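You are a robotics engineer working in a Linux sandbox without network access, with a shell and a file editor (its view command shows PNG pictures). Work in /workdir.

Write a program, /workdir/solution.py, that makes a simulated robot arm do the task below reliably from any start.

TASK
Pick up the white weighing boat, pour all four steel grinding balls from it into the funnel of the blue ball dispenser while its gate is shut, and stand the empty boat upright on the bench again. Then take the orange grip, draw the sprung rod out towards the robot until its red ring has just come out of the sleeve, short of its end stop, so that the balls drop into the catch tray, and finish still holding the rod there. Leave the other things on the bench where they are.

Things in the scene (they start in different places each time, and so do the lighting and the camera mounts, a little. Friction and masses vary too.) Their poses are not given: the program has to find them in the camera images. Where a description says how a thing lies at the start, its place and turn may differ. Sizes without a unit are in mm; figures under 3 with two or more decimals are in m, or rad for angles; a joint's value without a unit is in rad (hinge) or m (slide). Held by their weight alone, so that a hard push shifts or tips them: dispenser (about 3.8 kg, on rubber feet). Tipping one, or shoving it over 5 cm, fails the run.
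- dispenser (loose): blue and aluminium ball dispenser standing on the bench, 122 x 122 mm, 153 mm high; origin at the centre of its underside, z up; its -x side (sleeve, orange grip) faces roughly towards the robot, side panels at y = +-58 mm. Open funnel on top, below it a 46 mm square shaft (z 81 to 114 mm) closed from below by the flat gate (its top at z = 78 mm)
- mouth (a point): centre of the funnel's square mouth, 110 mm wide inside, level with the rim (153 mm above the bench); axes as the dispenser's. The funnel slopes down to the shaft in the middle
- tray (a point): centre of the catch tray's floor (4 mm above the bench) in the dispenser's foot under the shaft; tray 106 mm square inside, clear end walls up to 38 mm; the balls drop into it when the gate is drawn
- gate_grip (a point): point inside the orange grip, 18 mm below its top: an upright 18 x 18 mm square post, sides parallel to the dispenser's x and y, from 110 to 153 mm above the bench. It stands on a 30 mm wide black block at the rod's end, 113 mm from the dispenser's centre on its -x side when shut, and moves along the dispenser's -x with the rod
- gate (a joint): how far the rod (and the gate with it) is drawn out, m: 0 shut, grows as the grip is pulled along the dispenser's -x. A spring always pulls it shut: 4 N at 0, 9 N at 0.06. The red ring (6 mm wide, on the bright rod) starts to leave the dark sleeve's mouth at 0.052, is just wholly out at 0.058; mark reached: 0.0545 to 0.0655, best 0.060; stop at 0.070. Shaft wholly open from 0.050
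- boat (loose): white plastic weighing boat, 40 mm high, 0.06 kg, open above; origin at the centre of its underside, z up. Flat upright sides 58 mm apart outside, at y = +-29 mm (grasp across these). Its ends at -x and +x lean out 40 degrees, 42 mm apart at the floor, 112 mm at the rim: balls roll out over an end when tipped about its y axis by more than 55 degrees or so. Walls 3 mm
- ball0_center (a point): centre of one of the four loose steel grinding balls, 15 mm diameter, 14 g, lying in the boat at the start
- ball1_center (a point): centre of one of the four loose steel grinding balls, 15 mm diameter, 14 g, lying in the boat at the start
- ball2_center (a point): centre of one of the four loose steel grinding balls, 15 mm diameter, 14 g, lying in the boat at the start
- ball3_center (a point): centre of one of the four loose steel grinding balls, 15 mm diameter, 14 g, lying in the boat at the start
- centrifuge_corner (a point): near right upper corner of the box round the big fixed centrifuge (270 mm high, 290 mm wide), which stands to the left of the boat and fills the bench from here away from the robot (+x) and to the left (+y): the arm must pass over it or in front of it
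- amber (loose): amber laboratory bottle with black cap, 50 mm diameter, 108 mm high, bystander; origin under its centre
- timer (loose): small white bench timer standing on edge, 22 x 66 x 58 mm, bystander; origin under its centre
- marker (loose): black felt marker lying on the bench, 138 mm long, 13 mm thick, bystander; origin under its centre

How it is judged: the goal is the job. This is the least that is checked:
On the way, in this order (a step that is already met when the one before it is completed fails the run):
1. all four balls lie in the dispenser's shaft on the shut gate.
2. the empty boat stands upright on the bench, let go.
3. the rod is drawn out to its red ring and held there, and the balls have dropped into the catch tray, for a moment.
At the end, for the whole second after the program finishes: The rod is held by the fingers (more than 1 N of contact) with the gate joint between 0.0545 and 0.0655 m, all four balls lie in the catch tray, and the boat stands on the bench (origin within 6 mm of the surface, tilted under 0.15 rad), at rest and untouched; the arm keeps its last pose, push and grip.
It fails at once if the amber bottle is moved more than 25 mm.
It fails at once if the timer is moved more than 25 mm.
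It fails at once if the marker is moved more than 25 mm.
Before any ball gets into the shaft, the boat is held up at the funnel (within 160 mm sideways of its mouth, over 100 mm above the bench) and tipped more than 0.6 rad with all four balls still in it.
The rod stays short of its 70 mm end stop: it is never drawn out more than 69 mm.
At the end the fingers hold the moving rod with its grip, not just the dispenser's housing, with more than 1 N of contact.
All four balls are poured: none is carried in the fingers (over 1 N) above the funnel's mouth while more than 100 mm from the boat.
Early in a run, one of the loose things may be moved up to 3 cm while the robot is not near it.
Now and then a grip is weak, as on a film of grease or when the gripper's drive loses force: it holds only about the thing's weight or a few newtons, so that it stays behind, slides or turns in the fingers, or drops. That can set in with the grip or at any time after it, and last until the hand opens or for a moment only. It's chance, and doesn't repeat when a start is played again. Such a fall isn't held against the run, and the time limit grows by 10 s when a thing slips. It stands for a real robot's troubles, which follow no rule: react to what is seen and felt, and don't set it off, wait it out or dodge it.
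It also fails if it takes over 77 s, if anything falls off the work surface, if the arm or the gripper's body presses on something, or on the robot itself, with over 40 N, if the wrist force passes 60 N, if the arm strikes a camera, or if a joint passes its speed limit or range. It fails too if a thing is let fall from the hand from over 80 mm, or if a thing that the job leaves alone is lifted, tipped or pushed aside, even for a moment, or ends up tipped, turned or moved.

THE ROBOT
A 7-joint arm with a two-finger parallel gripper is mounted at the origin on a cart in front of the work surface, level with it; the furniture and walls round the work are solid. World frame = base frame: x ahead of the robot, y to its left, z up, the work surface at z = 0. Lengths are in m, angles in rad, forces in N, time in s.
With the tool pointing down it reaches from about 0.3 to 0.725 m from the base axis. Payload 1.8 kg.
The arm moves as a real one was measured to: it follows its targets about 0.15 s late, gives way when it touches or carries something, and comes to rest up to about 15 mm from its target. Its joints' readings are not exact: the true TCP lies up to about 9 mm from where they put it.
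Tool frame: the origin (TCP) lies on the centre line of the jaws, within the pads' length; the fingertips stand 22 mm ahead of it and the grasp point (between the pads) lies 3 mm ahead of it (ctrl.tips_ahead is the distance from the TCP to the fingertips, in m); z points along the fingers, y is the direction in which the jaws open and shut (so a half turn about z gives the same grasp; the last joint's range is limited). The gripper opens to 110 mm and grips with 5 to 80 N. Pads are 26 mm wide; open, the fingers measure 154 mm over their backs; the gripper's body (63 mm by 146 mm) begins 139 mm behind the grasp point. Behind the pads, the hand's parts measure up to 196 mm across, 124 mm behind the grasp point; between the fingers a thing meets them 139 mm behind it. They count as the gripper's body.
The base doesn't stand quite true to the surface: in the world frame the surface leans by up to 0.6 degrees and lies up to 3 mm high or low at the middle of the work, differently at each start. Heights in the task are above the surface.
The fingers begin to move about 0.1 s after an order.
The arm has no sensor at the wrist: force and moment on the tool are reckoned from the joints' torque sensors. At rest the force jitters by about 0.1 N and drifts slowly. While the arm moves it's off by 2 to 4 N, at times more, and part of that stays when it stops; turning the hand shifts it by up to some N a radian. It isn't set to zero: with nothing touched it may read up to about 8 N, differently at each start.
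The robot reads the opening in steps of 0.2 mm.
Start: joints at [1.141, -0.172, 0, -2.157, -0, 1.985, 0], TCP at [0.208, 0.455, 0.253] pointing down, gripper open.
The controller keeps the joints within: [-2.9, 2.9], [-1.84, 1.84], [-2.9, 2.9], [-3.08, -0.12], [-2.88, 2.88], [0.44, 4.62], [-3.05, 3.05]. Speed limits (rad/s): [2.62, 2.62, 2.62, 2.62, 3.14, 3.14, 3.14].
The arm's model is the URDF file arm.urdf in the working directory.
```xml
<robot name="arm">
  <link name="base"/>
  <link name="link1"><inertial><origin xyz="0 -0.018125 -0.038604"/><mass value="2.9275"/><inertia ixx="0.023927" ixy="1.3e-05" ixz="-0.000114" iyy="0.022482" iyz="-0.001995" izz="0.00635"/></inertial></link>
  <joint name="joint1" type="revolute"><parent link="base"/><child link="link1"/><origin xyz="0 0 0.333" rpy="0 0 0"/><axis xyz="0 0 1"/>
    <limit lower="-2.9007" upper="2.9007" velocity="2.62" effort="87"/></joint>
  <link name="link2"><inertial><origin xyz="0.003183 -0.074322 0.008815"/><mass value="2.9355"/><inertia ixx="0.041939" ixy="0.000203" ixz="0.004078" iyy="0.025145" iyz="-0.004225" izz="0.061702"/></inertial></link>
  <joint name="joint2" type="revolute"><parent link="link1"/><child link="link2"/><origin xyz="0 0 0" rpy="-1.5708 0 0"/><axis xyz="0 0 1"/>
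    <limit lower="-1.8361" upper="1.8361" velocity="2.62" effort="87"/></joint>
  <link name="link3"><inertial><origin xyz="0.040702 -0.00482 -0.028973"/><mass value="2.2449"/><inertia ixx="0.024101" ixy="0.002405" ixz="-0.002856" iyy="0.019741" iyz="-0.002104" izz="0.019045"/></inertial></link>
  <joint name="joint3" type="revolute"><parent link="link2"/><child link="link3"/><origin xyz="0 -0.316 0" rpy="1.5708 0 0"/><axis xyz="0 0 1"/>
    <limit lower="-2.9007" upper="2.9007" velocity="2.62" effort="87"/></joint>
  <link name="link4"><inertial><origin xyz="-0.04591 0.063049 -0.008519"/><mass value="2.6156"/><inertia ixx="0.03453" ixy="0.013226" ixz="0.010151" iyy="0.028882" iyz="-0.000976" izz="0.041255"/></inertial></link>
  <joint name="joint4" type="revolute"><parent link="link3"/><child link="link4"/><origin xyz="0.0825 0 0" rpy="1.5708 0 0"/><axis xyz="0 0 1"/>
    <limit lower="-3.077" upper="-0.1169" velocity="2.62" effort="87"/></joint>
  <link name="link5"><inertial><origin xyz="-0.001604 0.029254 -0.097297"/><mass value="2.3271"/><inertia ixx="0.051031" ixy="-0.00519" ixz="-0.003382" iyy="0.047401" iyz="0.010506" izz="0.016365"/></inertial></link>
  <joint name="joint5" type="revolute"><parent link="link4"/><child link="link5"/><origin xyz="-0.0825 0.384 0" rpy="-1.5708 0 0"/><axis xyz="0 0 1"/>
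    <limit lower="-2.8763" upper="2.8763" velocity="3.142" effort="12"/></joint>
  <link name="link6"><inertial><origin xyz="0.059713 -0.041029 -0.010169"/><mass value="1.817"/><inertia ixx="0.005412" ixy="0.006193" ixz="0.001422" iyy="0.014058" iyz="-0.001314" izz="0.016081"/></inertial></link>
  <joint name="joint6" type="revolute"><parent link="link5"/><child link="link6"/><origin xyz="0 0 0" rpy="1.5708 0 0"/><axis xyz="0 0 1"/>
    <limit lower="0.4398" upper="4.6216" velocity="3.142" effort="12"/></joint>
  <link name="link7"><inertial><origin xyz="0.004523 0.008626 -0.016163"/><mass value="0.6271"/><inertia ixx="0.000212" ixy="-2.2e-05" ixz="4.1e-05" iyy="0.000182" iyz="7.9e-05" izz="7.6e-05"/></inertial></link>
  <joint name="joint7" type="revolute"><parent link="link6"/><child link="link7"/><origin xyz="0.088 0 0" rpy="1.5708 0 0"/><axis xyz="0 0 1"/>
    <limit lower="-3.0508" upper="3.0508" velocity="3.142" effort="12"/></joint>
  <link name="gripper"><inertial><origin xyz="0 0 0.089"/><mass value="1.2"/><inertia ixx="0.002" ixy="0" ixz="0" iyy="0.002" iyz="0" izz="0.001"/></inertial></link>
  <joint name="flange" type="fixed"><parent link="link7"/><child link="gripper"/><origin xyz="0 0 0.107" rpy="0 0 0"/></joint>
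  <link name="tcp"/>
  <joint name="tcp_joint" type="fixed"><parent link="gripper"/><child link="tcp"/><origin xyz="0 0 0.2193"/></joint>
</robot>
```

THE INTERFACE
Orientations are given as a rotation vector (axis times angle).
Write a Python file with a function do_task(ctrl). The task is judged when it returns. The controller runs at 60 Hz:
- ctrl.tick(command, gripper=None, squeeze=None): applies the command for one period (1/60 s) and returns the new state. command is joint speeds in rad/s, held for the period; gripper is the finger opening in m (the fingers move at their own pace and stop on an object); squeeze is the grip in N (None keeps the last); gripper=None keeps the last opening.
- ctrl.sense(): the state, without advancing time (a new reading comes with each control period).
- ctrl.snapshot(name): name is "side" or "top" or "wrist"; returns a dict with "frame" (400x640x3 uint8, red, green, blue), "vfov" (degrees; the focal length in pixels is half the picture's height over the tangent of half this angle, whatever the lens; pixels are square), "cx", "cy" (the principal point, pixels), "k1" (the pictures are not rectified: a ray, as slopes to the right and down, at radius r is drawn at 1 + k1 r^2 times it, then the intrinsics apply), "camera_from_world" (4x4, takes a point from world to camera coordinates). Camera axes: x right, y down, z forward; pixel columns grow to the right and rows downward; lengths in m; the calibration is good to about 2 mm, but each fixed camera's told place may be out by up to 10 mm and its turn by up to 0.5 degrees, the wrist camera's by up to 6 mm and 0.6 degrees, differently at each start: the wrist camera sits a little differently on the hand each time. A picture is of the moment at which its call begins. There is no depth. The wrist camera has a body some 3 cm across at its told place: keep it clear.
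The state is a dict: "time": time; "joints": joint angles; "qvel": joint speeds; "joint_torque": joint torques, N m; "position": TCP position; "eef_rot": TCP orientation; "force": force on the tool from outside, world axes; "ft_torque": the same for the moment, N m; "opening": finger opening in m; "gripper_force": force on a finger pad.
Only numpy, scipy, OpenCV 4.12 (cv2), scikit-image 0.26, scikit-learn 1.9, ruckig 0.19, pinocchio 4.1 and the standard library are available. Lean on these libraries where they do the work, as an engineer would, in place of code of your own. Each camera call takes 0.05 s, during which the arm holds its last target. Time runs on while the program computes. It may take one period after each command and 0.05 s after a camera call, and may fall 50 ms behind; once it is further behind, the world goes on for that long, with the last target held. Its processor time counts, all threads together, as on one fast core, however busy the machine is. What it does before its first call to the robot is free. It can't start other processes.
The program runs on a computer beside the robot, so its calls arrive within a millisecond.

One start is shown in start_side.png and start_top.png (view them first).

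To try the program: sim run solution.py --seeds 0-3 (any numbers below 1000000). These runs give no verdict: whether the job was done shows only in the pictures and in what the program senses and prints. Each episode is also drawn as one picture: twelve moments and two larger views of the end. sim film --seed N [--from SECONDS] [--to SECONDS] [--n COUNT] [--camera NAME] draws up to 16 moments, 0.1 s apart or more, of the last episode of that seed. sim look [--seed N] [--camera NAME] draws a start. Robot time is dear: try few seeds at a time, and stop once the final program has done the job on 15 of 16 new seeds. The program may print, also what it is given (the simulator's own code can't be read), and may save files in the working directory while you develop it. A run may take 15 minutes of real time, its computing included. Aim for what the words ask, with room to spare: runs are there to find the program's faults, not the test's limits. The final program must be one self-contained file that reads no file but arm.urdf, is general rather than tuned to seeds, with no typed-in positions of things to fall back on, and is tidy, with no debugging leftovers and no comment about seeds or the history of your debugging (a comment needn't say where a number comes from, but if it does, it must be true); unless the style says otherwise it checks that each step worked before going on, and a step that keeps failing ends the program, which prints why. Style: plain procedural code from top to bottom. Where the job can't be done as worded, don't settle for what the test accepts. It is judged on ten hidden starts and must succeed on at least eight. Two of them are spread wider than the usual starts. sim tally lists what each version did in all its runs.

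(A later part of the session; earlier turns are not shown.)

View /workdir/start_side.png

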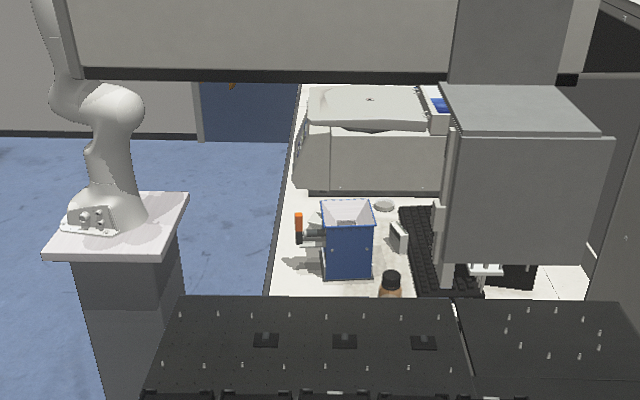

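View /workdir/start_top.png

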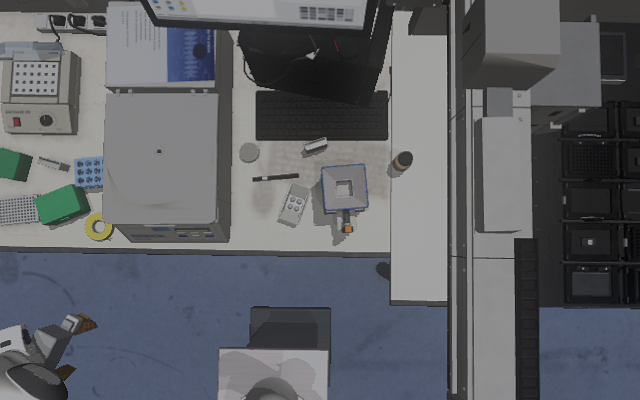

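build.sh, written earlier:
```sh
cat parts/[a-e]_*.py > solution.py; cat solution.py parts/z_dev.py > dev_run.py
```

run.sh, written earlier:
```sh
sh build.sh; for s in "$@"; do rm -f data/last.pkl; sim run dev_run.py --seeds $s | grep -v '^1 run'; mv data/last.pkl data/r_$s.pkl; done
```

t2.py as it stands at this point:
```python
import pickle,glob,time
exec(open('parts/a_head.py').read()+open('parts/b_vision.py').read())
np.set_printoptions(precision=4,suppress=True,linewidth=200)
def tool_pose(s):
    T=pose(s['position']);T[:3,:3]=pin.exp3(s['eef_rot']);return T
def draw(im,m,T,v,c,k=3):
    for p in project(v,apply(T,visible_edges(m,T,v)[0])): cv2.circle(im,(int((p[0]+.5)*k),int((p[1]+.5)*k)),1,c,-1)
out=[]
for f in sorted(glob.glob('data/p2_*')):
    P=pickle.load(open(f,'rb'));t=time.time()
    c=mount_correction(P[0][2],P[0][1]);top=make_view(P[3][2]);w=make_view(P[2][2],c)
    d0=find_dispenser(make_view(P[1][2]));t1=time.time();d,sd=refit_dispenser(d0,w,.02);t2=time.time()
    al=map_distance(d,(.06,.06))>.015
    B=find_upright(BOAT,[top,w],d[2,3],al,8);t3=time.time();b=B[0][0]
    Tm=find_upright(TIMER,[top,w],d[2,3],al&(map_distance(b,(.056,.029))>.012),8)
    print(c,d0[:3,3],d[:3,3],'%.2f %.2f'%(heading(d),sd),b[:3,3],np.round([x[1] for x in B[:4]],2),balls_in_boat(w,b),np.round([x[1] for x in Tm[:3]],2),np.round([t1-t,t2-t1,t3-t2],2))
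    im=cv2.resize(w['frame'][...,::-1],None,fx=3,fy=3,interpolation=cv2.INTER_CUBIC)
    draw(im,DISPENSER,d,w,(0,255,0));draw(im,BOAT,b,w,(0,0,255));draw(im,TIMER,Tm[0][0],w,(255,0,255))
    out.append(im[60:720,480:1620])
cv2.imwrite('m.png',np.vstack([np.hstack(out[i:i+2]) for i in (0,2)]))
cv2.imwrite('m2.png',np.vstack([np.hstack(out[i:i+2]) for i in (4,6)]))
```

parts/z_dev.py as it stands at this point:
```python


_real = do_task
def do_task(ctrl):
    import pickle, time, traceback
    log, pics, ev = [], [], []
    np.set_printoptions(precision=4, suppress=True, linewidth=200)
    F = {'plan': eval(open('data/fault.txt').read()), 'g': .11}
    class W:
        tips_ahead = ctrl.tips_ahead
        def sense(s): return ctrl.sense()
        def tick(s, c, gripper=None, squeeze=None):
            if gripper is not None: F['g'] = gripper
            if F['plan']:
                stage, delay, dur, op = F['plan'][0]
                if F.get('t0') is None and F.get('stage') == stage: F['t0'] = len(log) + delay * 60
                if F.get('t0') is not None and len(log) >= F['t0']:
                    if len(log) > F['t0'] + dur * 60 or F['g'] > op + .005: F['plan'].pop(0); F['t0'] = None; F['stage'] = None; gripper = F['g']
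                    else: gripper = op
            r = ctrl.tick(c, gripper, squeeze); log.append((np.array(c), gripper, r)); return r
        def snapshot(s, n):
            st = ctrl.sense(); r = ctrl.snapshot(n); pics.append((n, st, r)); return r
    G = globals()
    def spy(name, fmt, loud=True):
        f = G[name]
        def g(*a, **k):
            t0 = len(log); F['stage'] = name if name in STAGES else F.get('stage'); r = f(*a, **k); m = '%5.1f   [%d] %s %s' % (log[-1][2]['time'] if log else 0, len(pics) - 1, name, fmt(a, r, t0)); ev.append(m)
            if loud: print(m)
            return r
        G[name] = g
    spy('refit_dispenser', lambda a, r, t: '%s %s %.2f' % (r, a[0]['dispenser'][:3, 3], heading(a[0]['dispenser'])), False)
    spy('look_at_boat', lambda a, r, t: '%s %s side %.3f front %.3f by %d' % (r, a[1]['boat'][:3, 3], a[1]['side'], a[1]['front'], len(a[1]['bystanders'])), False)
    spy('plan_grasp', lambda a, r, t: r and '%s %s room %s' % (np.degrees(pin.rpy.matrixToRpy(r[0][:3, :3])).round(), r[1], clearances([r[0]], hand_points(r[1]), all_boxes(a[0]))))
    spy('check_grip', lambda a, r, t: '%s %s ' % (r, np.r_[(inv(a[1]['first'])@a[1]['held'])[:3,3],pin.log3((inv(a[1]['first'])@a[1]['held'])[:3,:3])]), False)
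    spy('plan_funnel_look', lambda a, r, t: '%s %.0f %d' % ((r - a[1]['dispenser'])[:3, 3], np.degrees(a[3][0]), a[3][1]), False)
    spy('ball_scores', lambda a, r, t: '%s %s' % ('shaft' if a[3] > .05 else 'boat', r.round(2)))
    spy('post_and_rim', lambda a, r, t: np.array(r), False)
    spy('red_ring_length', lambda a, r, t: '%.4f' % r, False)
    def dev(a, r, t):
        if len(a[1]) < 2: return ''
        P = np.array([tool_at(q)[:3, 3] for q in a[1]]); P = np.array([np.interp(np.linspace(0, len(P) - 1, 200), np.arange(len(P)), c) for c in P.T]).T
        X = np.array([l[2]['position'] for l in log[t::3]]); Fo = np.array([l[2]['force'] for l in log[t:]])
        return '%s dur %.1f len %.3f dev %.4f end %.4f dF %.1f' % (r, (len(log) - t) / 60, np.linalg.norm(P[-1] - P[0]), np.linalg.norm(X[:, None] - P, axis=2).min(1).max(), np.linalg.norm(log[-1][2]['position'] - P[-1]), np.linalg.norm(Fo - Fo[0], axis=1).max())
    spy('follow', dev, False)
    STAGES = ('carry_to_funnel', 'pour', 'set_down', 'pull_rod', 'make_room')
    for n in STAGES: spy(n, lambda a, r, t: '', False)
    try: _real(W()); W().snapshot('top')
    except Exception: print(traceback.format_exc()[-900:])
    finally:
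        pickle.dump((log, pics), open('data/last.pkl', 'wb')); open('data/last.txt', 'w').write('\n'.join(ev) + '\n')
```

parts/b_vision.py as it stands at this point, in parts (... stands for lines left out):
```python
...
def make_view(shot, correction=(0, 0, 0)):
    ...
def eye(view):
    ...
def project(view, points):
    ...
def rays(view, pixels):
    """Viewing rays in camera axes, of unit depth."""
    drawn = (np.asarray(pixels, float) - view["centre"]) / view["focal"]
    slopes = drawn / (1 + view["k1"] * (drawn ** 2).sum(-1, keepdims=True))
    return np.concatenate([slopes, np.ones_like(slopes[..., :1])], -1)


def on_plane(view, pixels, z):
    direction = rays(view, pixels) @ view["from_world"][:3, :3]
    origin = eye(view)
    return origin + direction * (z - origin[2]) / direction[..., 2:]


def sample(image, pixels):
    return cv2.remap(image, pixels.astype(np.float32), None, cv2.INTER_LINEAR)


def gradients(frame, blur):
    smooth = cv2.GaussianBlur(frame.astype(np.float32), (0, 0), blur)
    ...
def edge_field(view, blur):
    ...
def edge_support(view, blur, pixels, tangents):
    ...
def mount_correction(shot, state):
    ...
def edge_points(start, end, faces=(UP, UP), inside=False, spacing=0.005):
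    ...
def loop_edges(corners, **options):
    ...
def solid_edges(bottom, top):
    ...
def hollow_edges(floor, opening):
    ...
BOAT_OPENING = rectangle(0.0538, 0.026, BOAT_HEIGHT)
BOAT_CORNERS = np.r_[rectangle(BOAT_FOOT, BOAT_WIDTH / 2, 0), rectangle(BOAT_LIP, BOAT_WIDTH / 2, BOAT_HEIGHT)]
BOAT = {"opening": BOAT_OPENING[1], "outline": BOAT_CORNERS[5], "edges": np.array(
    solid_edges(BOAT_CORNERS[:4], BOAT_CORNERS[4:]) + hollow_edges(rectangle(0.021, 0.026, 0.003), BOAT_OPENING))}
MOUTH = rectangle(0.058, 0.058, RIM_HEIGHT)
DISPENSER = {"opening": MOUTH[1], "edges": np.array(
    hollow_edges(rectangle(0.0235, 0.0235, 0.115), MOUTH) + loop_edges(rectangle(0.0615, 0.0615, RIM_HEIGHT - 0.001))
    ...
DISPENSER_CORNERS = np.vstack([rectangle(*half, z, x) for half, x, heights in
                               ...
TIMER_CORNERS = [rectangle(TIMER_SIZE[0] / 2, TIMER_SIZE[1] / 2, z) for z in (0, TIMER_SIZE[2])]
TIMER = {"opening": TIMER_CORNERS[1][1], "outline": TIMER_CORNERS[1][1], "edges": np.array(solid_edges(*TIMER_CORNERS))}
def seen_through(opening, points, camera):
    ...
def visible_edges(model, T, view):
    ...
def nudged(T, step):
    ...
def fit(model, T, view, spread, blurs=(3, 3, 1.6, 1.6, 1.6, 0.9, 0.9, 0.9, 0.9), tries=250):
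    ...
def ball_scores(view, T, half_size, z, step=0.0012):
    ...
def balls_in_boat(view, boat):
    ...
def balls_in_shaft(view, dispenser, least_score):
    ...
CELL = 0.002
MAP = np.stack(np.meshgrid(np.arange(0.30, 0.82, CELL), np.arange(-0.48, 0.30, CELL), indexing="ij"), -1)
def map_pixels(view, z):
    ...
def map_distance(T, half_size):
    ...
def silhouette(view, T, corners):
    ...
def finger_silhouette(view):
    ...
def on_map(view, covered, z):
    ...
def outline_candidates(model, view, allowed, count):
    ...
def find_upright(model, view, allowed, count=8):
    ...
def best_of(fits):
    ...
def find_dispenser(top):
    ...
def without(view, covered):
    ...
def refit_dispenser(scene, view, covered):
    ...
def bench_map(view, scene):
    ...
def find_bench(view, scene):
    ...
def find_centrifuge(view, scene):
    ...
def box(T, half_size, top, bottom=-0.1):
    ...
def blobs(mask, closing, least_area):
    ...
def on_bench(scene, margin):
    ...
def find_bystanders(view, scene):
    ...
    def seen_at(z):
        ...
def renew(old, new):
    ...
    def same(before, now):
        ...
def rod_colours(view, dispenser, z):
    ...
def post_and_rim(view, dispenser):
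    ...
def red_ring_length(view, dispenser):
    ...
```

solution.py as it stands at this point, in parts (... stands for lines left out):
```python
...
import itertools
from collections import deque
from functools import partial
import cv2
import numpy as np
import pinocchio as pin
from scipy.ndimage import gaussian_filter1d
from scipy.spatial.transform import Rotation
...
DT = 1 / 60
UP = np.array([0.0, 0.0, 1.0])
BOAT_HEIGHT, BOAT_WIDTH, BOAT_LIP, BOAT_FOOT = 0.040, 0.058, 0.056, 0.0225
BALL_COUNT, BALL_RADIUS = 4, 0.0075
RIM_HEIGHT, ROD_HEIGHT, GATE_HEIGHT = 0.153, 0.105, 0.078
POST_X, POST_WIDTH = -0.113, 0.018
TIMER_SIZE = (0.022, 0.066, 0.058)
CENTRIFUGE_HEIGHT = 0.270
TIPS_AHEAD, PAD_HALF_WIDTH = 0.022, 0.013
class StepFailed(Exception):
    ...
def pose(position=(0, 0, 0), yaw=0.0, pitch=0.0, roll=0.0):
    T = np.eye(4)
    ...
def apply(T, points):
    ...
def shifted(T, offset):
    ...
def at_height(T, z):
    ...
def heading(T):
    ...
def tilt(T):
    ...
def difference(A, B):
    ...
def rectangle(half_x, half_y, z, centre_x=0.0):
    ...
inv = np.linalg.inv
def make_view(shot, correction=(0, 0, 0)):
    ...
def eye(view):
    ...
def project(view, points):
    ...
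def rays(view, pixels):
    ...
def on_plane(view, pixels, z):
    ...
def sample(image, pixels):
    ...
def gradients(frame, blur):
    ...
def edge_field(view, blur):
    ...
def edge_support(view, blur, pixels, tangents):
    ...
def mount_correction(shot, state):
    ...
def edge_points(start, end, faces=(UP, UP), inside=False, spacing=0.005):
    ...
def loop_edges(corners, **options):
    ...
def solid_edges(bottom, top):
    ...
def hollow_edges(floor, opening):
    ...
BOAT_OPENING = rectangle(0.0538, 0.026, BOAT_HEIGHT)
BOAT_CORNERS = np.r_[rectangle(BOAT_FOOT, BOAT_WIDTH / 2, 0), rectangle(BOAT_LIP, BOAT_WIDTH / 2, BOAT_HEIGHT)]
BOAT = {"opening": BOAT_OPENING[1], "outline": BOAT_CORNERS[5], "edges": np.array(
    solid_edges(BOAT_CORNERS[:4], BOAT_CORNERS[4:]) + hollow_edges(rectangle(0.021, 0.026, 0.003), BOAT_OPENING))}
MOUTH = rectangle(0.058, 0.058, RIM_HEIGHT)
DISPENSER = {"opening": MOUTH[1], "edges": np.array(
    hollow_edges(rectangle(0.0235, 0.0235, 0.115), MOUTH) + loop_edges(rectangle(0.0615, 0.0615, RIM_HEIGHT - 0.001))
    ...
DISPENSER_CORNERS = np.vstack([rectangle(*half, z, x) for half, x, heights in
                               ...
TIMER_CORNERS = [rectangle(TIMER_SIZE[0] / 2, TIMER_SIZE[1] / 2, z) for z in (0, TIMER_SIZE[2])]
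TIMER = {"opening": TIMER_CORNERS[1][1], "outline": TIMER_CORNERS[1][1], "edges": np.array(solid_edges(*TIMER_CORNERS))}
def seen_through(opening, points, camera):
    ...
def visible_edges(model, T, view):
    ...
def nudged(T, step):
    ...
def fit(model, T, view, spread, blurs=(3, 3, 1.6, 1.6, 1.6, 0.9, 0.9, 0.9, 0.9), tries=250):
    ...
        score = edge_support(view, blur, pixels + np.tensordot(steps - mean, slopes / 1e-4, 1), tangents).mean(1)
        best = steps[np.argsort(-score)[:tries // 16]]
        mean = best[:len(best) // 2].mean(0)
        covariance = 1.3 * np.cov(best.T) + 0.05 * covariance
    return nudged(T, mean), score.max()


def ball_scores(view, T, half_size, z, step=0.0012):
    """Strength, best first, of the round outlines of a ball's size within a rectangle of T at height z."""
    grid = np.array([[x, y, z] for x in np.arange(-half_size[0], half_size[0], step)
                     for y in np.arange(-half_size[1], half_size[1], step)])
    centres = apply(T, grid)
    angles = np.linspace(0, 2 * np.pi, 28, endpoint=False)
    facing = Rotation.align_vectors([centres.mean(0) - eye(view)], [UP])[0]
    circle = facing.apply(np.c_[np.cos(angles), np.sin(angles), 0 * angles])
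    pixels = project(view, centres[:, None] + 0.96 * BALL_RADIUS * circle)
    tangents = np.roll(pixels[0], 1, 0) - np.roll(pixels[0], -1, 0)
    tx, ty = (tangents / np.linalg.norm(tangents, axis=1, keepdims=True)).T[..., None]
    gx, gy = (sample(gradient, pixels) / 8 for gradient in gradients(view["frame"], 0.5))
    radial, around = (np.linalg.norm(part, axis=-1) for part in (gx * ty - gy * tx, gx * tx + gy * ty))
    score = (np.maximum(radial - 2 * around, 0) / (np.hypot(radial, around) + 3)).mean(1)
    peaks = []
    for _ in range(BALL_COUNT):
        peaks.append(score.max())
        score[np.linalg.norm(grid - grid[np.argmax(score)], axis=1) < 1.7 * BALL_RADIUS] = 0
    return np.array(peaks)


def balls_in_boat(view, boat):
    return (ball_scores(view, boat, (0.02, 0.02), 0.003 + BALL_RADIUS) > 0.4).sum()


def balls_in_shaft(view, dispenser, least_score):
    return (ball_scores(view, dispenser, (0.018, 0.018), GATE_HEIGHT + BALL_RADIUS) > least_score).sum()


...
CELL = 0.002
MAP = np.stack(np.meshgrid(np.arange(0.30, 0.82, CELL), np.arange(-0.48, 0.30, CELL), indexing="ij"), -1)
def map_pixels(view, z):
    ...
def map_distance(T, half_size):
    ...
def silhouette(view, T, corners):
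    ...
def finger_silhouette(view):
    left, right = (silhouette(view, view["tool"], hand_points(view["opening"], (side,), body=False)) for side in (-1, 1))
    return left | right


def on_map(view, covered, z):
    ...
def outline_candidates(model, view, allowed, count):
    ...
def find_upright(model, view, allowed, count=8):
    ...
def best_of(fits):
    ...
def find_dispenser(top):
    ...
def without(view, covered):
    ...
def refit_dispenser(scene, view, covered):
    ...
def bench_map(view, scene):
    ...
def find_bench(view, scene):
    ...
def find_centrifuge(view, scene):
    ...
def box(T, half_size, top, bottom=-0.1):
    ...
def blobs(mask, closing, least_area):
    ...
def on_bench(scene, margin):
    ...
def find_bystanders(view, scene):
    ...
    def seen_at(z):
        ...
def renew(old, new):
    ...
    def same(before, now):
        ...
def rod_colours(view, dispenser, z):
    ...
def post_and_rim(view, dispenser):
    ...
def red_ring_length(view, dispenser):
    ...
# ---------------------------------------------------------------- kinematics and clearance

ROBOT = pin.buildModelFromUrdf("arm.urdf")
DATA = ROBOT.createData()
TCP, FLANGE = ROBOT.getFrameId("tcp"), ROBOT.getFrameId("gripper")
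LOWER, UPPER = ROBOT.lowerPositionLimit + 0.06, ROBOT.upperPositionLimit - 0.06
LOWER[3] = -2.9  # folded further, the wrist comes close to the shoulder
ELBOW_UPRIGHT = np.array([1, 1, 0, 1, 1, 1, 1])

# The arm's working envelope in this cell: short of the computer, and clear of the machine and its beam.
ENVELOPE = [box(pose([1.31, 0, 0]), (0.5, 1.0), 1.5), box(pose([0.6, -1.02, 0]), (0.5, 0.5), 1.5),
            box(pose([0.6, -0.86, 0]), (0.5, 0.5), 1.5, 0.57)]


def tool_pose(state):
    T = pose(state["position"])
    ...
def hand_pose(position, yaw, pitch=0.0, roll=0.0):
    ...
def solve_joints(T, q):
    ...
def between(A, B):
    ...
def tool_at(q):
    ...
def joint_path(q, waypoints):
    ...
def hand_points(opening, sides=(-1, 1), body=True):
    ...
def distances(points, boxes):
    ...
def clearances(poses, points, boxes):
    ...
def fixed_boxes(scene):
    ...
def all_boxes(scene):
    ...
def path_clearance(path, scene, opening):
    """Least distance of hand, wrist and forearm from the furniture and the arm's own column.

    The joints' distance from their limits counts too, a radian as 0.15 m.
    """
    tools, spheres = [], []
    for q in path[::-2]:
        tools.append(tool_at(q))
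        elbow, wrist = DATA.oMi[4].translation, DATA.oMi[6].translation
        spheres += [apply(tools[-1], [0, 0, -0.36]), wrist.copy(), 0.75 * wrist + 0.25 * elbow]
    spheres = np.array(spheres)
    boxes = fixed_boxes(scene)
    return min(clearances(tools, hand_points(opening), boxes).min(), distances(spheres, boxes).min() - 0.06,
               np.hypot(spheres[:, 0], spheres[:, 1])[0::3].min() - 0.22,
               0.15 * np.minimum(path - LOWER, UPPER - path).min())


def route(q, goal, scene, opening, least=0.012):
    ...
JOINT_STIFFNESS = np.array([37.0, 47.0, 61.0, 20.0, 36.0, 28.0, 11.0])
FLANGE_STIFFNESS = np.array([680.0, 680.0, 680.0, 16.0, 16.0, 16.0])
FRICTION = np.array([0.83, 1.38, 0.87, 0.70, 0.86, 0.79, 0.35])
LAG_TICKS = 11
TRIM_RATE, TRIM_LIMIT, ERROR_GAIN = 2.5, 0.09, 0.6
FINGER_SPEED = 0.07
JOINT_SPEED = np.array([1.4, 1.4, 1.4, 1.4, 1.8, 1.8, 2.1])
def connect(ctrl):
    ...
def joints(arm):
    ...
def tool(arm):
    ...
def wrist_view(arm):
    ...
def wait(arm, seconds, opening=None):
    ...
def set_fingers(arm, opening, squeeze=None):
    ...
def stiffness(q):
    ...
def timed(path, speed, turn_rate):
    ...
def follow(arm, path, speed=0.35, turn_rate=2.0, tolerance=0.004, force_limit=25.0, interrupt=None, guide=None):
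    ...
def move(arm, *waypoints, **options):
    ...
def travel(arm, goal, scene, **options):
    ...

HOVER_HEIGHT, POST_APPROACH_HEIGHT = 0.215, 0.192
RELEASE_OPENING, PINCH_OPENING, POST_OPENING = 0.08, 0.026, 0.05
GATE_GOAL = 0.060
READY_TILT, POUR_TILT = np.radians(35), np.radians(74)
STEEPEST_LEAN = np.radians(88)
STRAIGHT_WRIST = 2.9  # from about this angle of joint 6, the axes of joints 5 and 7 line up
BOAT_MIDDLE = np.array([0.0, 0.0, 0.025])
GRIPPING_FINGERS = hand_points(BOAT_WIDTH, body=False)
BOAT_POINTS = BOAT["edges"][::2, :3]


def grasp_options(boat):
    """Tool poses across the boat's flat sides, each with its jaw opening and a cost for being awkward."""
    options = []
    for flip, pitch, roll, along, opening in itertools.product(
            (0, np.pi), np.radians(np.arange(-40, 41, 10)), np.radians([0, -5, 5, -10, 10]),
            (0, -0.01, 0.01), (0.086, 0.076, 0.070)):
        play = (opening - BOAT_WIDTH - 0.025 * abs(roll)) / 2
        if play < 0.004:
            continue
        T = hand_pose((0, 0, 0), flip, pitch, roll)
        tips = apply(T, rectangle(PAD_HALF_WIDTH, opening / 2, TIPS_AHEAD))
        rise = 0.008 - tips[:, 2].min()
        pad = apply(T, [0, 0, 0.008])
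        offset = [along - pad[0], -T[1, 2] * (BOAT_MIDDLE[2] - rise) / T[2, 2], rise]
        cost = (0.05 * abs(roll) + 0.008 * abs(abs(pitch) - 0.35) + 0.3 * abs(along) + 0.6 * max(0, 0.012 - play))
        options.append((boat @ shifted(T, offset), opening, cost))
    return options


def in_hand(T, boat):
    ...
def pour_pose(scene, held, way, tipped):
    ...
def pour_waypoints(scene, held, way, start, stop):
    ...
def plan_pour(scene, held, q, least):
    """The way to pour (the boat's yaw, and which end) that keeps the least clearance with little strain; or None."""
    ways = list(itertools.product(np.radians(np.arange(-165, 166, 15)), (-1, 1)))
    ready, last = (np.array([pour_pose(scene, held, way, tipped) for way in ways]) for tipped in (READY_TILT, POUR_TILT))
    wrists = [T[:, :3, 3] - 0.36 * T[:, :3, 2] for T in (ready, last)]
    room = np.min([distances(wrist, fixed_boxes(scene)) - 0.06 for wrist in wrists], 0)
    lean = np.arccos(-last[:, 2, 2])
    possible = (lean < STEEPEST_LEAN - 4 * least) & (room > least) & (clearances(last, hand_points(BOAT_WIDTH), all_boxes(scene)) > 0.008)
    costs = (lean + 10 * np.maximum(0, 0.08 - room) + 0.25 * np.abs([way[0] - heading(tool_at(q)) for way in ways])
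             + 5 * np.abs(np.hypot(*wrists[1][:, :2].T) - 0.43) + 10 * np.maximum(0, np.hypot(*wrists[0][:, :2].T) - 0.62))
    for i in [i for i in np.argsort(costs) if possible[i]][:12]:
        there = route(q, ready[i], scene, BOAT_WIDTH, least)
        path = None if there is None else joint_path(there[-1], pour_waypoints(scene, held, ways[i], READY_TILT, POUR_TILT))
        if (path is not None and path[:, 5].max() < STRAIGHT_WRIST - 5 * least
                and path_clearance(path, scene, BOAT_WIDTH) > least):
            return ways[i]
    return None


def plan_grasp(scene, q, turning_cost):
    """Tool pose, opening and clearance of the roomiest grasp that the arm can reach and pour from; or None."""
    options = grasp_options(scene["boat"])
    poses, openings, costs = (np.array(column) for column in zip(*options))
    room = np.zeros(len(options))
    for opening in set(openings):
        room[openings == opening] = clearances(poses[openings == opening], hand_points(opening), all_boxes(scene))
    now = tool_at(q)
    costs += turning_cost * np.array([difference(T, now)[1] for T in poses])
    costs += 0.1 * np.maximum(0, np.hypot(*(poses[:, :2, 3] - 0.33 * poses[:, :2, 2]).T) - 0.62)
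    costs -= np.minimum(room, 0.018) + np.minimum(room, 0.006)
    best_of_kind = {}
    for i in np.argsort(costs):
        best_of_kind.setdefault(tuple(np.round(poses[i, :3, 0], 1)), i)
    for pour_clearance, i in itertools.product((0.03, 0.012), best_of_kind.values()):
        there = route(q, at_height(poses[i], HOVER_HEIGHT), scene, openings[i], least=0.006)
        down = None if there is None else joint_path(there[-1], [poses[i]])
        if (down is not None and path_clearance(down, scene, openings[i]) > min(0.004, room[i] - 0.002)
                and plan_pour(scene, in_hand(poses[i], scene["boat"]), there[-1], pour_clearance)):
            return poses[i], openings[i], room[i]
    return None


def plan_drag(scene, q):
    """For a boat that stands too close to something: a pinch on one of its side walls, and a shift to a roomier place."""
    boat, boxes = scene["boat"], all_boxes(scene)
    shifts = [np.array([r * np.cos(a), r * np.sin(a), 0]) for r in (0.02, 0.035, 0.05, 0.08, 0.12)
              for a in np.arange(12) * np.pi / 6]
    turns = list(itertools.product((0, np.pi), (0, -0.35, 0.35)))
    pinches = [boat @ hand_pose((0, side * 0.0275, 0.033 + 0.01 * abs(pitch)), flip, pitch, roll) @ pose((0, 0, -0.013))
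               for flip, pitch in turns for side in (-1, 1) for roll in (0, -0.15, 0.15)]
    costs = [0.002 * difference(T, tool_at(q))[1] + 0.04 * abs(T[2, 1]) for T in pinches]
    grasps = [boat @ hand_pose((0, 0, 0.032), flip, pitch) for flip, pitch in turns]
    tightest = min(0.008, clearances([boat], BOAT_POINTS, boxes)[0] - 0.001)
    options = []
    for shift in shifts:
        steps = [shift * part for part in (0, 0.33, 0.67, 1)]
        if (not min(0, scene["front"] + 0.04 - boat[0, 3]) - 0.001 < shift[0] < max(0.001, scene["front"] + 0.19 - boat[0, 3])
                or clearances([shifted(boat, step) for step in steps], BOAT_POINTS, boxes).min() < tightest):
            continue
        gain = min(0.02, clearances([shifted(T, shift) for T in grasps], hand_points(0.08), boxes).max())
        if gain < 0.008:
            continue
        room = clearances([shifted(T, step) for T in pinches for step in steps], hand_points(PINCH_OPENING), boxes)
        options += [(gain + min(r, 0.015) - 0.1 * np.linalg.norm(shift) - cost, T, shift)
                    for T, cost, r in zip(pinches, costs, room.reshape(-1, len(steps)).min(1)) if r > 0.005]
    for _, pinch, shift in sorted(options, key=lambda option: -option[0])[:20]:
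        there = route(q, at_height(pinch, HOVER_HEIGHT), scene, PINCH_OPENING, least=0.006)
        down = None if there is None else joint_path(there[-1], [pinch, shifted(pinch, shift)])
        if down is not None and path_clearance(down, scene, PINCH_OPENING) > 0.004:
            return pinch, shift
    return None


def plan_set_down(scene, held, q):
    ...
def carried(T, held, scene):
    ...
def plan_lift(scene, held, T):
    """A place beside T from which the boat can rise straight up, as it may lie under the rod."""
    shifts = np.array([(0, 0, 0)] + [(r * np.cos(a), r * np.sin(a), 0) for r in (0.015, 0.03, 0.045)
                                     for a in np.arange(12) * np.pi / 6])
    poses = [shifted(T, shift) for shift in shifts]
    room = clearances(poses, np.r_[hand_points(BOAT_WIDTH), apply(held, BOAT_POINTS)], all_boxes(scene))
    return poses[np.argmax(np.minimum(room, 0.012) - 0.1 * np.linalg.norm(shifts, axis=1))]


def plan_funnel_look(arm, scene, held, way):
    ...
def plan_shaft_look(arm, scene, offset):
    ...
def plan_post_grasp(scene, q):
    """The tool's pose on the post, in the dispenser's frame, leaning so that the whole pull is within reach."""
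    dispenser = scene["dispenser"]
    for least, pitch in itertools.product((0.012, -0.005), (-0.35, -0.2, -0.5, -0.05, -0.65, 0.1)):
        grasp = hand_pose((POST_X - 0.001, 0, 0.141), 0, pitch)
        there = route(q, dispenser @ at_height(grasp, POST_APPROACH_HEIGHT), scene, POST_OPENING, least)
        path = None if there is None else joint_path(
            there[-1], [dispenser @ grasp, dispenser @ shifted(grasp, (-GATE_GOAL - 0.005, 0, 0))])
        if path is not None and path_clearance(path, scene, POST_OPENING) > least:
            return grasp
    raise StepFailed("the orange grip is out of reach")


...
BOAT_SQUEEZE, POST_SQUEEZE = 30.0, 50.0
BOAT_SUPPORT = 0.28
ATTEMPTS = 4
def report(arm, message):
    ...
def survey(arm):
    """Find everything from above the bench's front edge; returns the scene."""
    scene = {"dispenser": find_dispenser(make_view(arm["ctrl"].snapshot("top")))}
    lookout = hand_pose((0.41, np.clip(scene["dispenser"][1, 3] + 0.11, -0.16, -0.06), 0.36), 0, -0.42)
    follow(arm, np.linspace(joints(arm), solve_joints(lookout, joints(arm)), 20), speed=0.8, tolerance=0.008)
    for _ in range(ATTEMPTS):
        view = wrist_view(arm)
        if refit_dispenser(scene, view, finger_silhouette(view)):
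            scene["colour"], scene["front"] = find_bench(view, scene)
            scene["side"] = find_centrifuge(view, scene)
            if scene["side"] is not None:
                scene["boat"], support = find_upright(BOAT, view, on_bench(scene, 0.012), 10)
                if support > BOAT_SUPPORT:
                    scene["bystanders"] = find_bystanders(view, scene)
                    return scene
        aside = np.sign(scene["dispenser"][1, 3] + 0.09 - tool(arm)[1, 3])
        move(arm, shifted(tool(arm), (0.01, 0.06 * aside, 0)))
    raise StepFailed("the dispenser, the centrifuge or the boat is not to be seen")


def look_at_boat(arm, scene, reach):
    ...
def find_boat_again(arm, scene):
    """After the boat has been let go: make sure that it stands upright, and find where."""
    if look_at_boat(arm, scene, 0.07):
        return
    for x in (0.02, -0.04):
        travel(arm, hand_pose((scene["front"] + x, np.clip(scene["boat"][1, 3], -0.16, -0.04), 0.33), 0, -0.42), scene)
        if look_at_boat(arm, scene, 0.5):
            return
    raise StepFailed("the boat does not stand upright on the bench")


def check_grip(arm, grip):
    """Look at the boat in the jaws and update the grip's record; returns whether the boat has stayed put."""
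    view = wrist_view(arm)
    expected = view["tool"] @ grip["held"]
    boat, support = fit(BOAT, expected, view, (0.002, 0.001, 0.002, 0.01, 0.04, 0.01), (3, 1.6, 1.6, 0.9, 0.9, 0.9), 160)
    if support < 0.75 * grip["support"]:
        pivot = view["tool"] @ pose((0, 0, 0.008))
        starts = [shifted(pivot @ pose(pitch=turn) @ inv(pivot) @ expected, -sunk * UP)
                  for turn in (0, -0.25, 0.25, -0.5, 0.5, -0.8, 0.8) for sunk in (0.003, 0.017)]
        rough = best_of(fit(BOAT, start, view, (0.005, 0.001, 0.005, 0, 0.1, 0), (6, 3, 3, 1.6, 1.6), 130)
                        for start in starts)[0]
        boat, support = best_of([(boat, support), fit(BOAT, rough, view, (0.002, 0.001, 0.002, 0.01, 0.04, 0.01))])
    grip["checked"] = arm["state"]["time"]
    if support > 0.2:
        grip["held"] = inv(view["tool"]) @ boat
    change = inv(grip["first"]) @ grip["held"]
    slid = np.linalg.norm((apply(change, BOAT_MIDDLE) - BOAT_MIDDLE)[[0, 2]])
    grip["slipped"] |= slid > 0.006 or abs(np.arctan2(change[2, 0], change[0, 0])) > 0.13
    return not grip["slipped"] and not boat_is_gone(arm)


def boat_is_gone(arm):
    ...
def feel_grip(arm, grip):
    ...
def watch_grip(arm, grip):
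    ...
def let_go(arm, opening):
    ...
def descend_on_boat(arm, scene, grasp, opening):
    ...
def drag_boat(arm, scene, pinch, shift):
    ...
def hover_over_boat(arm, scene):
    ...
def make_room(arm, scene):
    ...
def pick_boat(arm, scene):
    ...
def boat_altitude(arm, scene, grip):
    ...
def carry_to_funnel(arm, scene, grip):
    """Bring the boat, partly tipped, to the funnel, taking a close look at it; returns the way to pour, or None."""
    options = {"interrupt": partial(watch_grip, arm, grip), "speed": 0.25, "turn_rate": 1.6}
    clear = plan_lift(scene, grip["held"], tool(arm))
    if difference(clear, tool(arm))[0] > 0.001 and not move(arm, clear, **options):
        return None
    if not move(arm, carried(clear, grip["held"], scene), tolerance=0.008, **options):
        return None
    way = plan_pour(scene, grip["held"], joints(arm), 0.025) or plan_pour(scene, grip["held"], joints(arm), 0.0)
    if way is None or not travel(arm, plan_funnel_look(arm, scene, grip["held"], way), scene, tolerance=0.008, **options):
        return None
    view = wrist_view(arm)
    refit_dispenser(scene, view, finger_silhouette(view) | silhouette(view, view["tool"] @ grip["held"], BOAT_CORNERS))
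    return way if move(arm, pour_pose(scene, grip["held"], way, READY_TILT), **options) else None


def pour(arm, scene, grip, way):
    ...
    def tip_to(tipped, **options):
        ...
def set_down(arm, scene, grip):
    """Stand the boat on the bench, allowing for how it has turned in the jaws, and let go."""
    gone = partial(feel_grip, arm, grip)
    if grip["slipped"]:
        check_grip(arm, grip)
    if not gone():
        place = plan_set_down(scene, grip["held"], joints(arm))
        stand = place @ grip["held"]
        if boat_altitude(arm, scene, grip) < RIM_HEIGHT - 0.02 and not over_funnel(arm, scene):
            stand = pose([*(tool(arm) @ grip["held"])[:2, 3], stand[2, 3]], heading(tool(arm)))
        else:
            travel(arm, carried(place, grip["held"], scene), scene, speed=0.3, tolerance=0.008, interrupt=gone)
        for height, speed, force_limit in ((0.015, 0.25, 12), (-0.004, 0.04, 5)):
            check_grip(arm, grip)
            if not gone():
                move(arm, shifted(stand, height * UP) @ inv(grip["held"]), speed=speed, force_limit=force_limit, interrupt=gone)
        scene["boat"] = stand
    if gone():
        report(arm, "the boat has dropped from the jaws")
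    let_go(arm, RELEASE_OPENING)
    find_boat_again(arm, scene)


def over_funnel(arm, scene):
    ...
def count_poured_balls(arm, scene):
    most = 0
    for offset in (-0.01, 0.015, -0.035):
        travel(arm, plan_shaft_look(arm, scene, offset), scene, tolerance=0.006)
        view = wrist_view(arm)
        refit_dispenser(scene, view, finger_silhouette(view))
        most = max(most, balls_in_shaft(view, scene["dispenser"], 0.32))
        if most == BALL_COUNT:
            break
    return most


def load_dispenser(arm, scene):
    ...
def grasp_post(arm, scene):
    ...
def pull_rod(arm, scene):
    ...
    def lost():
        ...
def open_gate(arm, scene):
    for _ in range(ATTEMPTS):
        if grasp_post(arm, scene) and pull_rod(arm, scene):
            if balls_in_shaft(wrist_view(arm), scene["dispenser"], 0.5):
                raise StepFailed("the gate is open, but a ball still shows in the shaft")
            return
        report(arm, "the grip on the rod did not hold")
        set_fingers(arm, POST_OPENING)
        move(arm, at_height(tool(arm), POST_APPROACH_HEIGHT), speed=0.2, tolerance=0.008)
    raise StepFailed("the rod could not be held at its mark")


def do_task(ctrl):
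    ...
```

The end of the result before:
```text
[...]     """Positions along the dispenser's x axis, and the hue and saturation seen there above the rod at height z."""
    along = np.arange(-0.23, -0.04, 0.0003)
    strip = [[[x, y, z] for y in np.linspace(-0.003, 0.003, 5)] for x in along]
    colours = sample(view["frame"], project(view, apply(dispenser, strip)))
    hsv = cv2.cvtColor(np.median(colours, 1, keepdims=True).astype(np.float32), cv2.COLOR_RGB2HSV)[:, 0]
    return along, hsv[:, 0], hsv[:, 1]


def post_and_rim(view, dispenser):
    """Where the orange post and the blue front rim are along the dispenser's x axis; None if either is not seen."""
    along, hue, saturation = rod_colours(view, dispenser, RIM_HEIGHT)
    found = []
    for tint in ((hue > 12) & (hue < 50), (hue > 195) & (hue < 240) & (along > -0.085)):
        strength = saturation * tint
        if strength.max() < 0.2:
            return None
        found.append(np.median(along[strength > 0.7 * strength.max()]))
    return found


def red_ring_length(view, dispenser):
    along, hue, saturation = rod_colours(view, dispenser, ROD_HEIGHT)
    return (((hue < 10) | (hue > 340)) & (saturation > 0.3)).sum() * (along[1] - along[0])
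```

```bash
cd /workdir && cat ed.py && cat > e1.py <<'EOF'
from ed import *
sub('parts/b_vision.py',
('''    left, right = (silhouette(view, view["tool"], hand_points(view["opening"], (side,), body=False)) for side in (-1, 1))
''','''    left, right = (silhouette(view, view["tool"], hand_points(view["opening"], (side,), body=False))
                   for side in (-1, 1))
'''),
('''def balls_in_boat(view, boat):
    return (ball_scores(view, boat, (0.02, 0.02), 0.003 + BALL_RADIUS) > 0.4).sum()
''','''def balls_in_boat(view, boat):
    return (ball_scores(view, boat, (0.02, 0.02), 0.003 + BALL_RADIUS) > LIKELY_BALL).sum()
'''),
('''def ball_scores(''','''FAINT_BALL, LIKELY_BALL, CERTAIN_BALL = 0.32, 0.4, 0.5


def ball_scores('''))
sub('parts/c_motion.py',
('''ELBOW_UPRIGHT = np.array([1, 1, 0, 1, 1, 1, 1])
''','''ELBOW_UPRIGHT = np.array([1, 1, 0, 1, 1, 1, 1])
WRIST_BEHIND, WRIST_RADIUS = 0.36, 0.06
'''),
('[0, 0, -0.36])','[0, 0, -WRIST_BEHIND])'),
('distances(spheres, boxes).min() - 0.06,','distances(spheres, boxes).min() - WRIST_RADIUS,'))
sub('parts/d_plan.py',
('''BOAT_MIDDLE = np''','''EASY_REACH, FULL_REACH = 0.43, 0.62  # the wrist's distance from the base axis
BOAT_MIDDLE = np'''),
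('''    ready, last = (np.array([pour_pose(scene, held, way, tipped) for way in ways]) for tipped in (READY_TILT, POUR_TILT))
    wrists = [T[:, :3, 3] - 0.36 * T[:, :3, 2] for T in (ready, last)]
    room = np.min([distances(wrist, fixed_boxes(scene)) - 0.06 for wrist in wrists], 0)
    lean = np.arccos(-last[:, 2, 2])
    possible = (lean < STEEPEST_LEAN - 4 * least) & (room > least) & (clearances(last, hand_points(BOAT_WIDTH), all_boxes(scene)) > 0.008)
''','''    ready, last = (np.array([pour_pose(scene, held, way, tipped) for way in ways])
                   for tipped in (READY_TILT, POUR_TILT))
    wrists = [T[:, :3, 3] - WRIST_BEHIND * T[:, :3, 2] for T in (ready, last)]
    room = np.min([distances(wrist, fixed_boxes(scene)) - WRIST_RADIUS for wrist in wrists], 0)
    ready_reach, last_reach = (np.hypot(*wrist[:, :2].T) for wrist in wrists)
    lean = np.arccos(-last[:, 2, 2])
    possible = ((lean < STEEPEST_LEAN - 4 * least) & (room > least)
                & (clearances(last, hand_points(BOAT_WIDTH), all_boxes(scene)) > 0.008))
'''),
('''             + 5 * np.abs(np.hypot(*wrists[1][:, :2].T) - 0.43) + 10 * np.maximum(0, np.hypot(*wrists[0][:, :2].T) - 0.62))
''','''             + 5 * np.abs(last_reach - EASY_REACH) + 10 * np.maximum(0, ready_reach - FULL_REACH))
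'''),
('''        path = None if there is None else joint_path(there[-1], pour_waypoints(scene, held, ways[i], READY_TILT, POUR_TILT))
''','''        path = None if there is None else joint_path(
            there[-1], pour_waypoints(scene, held, ways[i], READY_TILT, POUR_TILT))
'''),
('.T) - 0.62)\n    costs -=','.T) - FULL_REACH)\n    costs -='),
('''    """For a boat that stands too close to something: a pinch on one of its side walls, and a shift to a roomier place."""''',
'''    """For a boat too close to something: a pinch on one of its side walls and a shift to a roomier place; or None."""'''),
('''    options = []
    for shift in shifts:
        steps = [shift * part for part in (0, 0.33, 0.67, 1)]
        if (not min(0, scene["front"] + 0.04 - boat[0, 3]) - 0.001 < shift[0] < max(0.001, scene["front"] + 0.19 - boat[0, 3])
''','''    from_edge = boat[0, 3] - scene["front"]
    options = []
    for shift in shifts:
        steps = [shift * part for part in (0, 0.33, 0.67, 1)]
        if (not min(0, 0.04 - from_edge) - 0.001 < shift[0] < max(0.001, 0.19 - from_edge)
'''),
('''    """A place beside T from which the boat can rise straight up, as it may lie under the rod."""
    shifts = np.array([(0, 0, 0)] + [(r * np.cos(a), r * np.sin(a), 0) for r in (0.015, 0.03, 0.045)
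                                     for a in np.arange(12) * np.pi / 6])
''','''    """A place over the bench beside T from which the boat can rise straight up, as it may lie under the rod."""
    shifts = np.array([(0, 0, 0)] + [(r * np.cos(a), r * np.sin(a), 0) for r in (0.015, 0.03, 0.045)
                                     for a in np.arange(12) * np.pi / 6])
    shifts = shifts[shifts[:, 0] > min(-0.001, scene["front"] + 0.03 - (T @ held)[0, 3])]
'''))
sub('parts/e_task.py',
('''    follow(arm, np.linspace(joints(arm), solve_joints(lookout, joints(arm)), 20), speed=0.8, tolerance=0.008)
''','''    there = solve_joints(lookout, joints(arm))
    if there is None:
        raise StepFailed("the arm cannot reach its lookout")
    follow(arm, np.linspace(joints(arm), there, 20), speed=0.8, tolerance=0.008)
'''),
('''    """After the boat has been let go: make sure that it stands upright, and find where."""''','''    """Make sure that the boat stands upright on the bench, and find where, looking from further off if need be."""'''),
('''    boat, support = fit(BOAT, expected, view, (0.002, 0.001, 0.002, 0.01, 0.04, 0.01), (3, 1.6, 1.6, 0.9, 0.9, 0.9), 160)
''','''    doubt = (0.002, 0.001, 0.002, 0.01, 0.04, 0.01)
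    boat, support = fit(BOAT, expected, view, doubt, (3, 1.6, 1.6, 0.9, 0.9, 0.9), 160)
'''),
('fit(BOAT, rough, view, (0.002, 0.001, 0.002, 0.01, 0.04, 0.01))','fit(BOAT, rough, view, doubt)'),
('''    if way is None or not travel(arm, plan_funnel_look(arm, scene, grip["held"], way), scene, tolerance=0.008, **options):
        return None
''','''    if way is None:
        return None
    if not travel(arm, plan_funnel_look(arm, scene, grip["held"], way), scene, tolerance=0.008, **options):
        return None
'''),
('''        place = plan_set_down(scene, grip["held"], joints(arm))
        stand = place @ grip["held"]
        if boat_altitude(arm, scene, grip) < RIM_HEIGHT - 0.02 and not over_funnel(arm, scene):
            stand = pose([*(tool(arm) @ grip["held"])[:2, 3], stand[2, 3]], heading(tool(arm)))
        else:
''','''        if boat_altitude(arm, scene, grip) < RIM_HEIGHT - 0.02 and not over_funnel(arm, scene):
            stand = pose([*(tool(arm) @ grip["held"])[:2, 3], scene["boat"][2, 3]], heading(tool(arm)))
        else:
            place = plan_set_down(scene, grip["held"], joints(arm))
            stand = place @ grip["held"]
'''),
('''                move(arm, shifted(stand, height * UP) @ inv(grip["held"]), speed=speed, force_limit=force_limit, interrupt=gone)
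''','''                lower = shifted(stand, height * UP) @ inv(grip["held"])
                move(arm, lower, speed=speed, force_limit=force_limit, interrupt=gone)
'''),
('scene["dispenser"], 0.32)','scene["dispenser"], FAINT_BALL)'),
('scene["dispenser"], 0.5):','scene["dispenser"], CERTAIN_BALL):'))
sub('parts/z_dev.py',("'pull_rod', 'make_room')","'pull_rod', 'make_room', 'in_hand')"))
EOF
python e1.py && sed -i "s/, 'in_hand')/, 'silent')/" parts/z_dev.py && python - <<'EOF'
s=open('/workdir/parts/z_dev.py').read()
s=s.replace(", 'silent')",")")
s=s.replace("    try: _real(W())","""    _sf = G['set_fingers']
    def sf(arm, o, sq=None):
        r = _sf(arm, o, sq)
        if sq == BOAT_SQUEEZE: F['stage'] = 'closed'
        return r
    G['set_fingers'] = sf
    try: _real(W())""")
open('/workdir/parts/z_dev.py','w').write(s)
EOF
sh build.sh; awk 'length>120{print FILENAME":"NR}' solution.py; python -m pyflakes solution.py 2>&1 | head; cat run.sh
python - <<'EOF'
import re
s=open('/workdir/solution.py').read()
names=set(re.findall(r'^def (\w+)',s,re.M))|set(re.findall(r'\b[A-Z][A-Z_]{2,}\b',s))
print([n for n in names if len(re.findall(r'\b'+n+r'\b',s))<2])
EOF
```

```text
def sub(f,*pairs):
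    s=open(f).read()
    for a,b in pairs:
        assert a in s,a
        s=s.replace(a,b)
    open(f,'w').write(s)
def cut(f,a,b,new):
    s=open(f).read();i=s.index(a);j=s.index(b,i) if b else len(s)
    open(f,'w').write(s[:i]+new+s[j:])
sh build.sh; for s in "$@"; do rm -f data/last.pkl; sim run dev_run.py --seeds $s | grep -v '^1 run'; mv data/last.pkl data/r_$s.pkl; mv data/last.txt data/r_$s.txt; done
['on_plane', 'INTER_LINEAR', 'do_task', 'MORPH_CLOSE']
```

```bash
cd /workdir && python - <<'EOF'
from ed import *
cut('parts/b_vision.py','def on_plane','def sample','')
EOF
echo "[('closed',0,4,0.061)]" > data/fault.txt; sh run.sh 104; echo "[]" > data/fault.txt; ls -t pics | head -2
```

```text
seed 104: ran (42.73 s, 1.8 s of it while the program computed)
  peaks (forces smoothed over 0.04 s; joint_speed as a share of its limit): {'wrist_N': 9.79, 'joint_speed': 0.63}
  printed:
      2.1   [2] plan_grasp [180. -20. -15.] 0.076 room [0.0168]
      4.2   [3] plan_grasp [180. -20. -15.] 0.076 room [0.0164]
     11.9 s  the boat did not come up with the hand
     11.9   [7] plan_grasp [180. -20. -15.] 0.076 room [0.0171]
     24.2   [24] ball_scores boat [0.12 0.12 0.12 0.11]
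     34.8   [28] ball_scores shaft [0.59 0.51 0.44 0.42]
     34.8 s  four balls are in the shaft and the boat stands on the bench
     41.3 s  the rod is held 59.8 mm out, with its red ring showing
     41.3   [32] ball_scores shaft [0.06 0.04 0.02 0.  ]
seed 104 drawn, picture: /workdir/pics/film_45_104.png
film_45_104.png
film_44_104.png
```

View /workdir/pics/film_45_104.png

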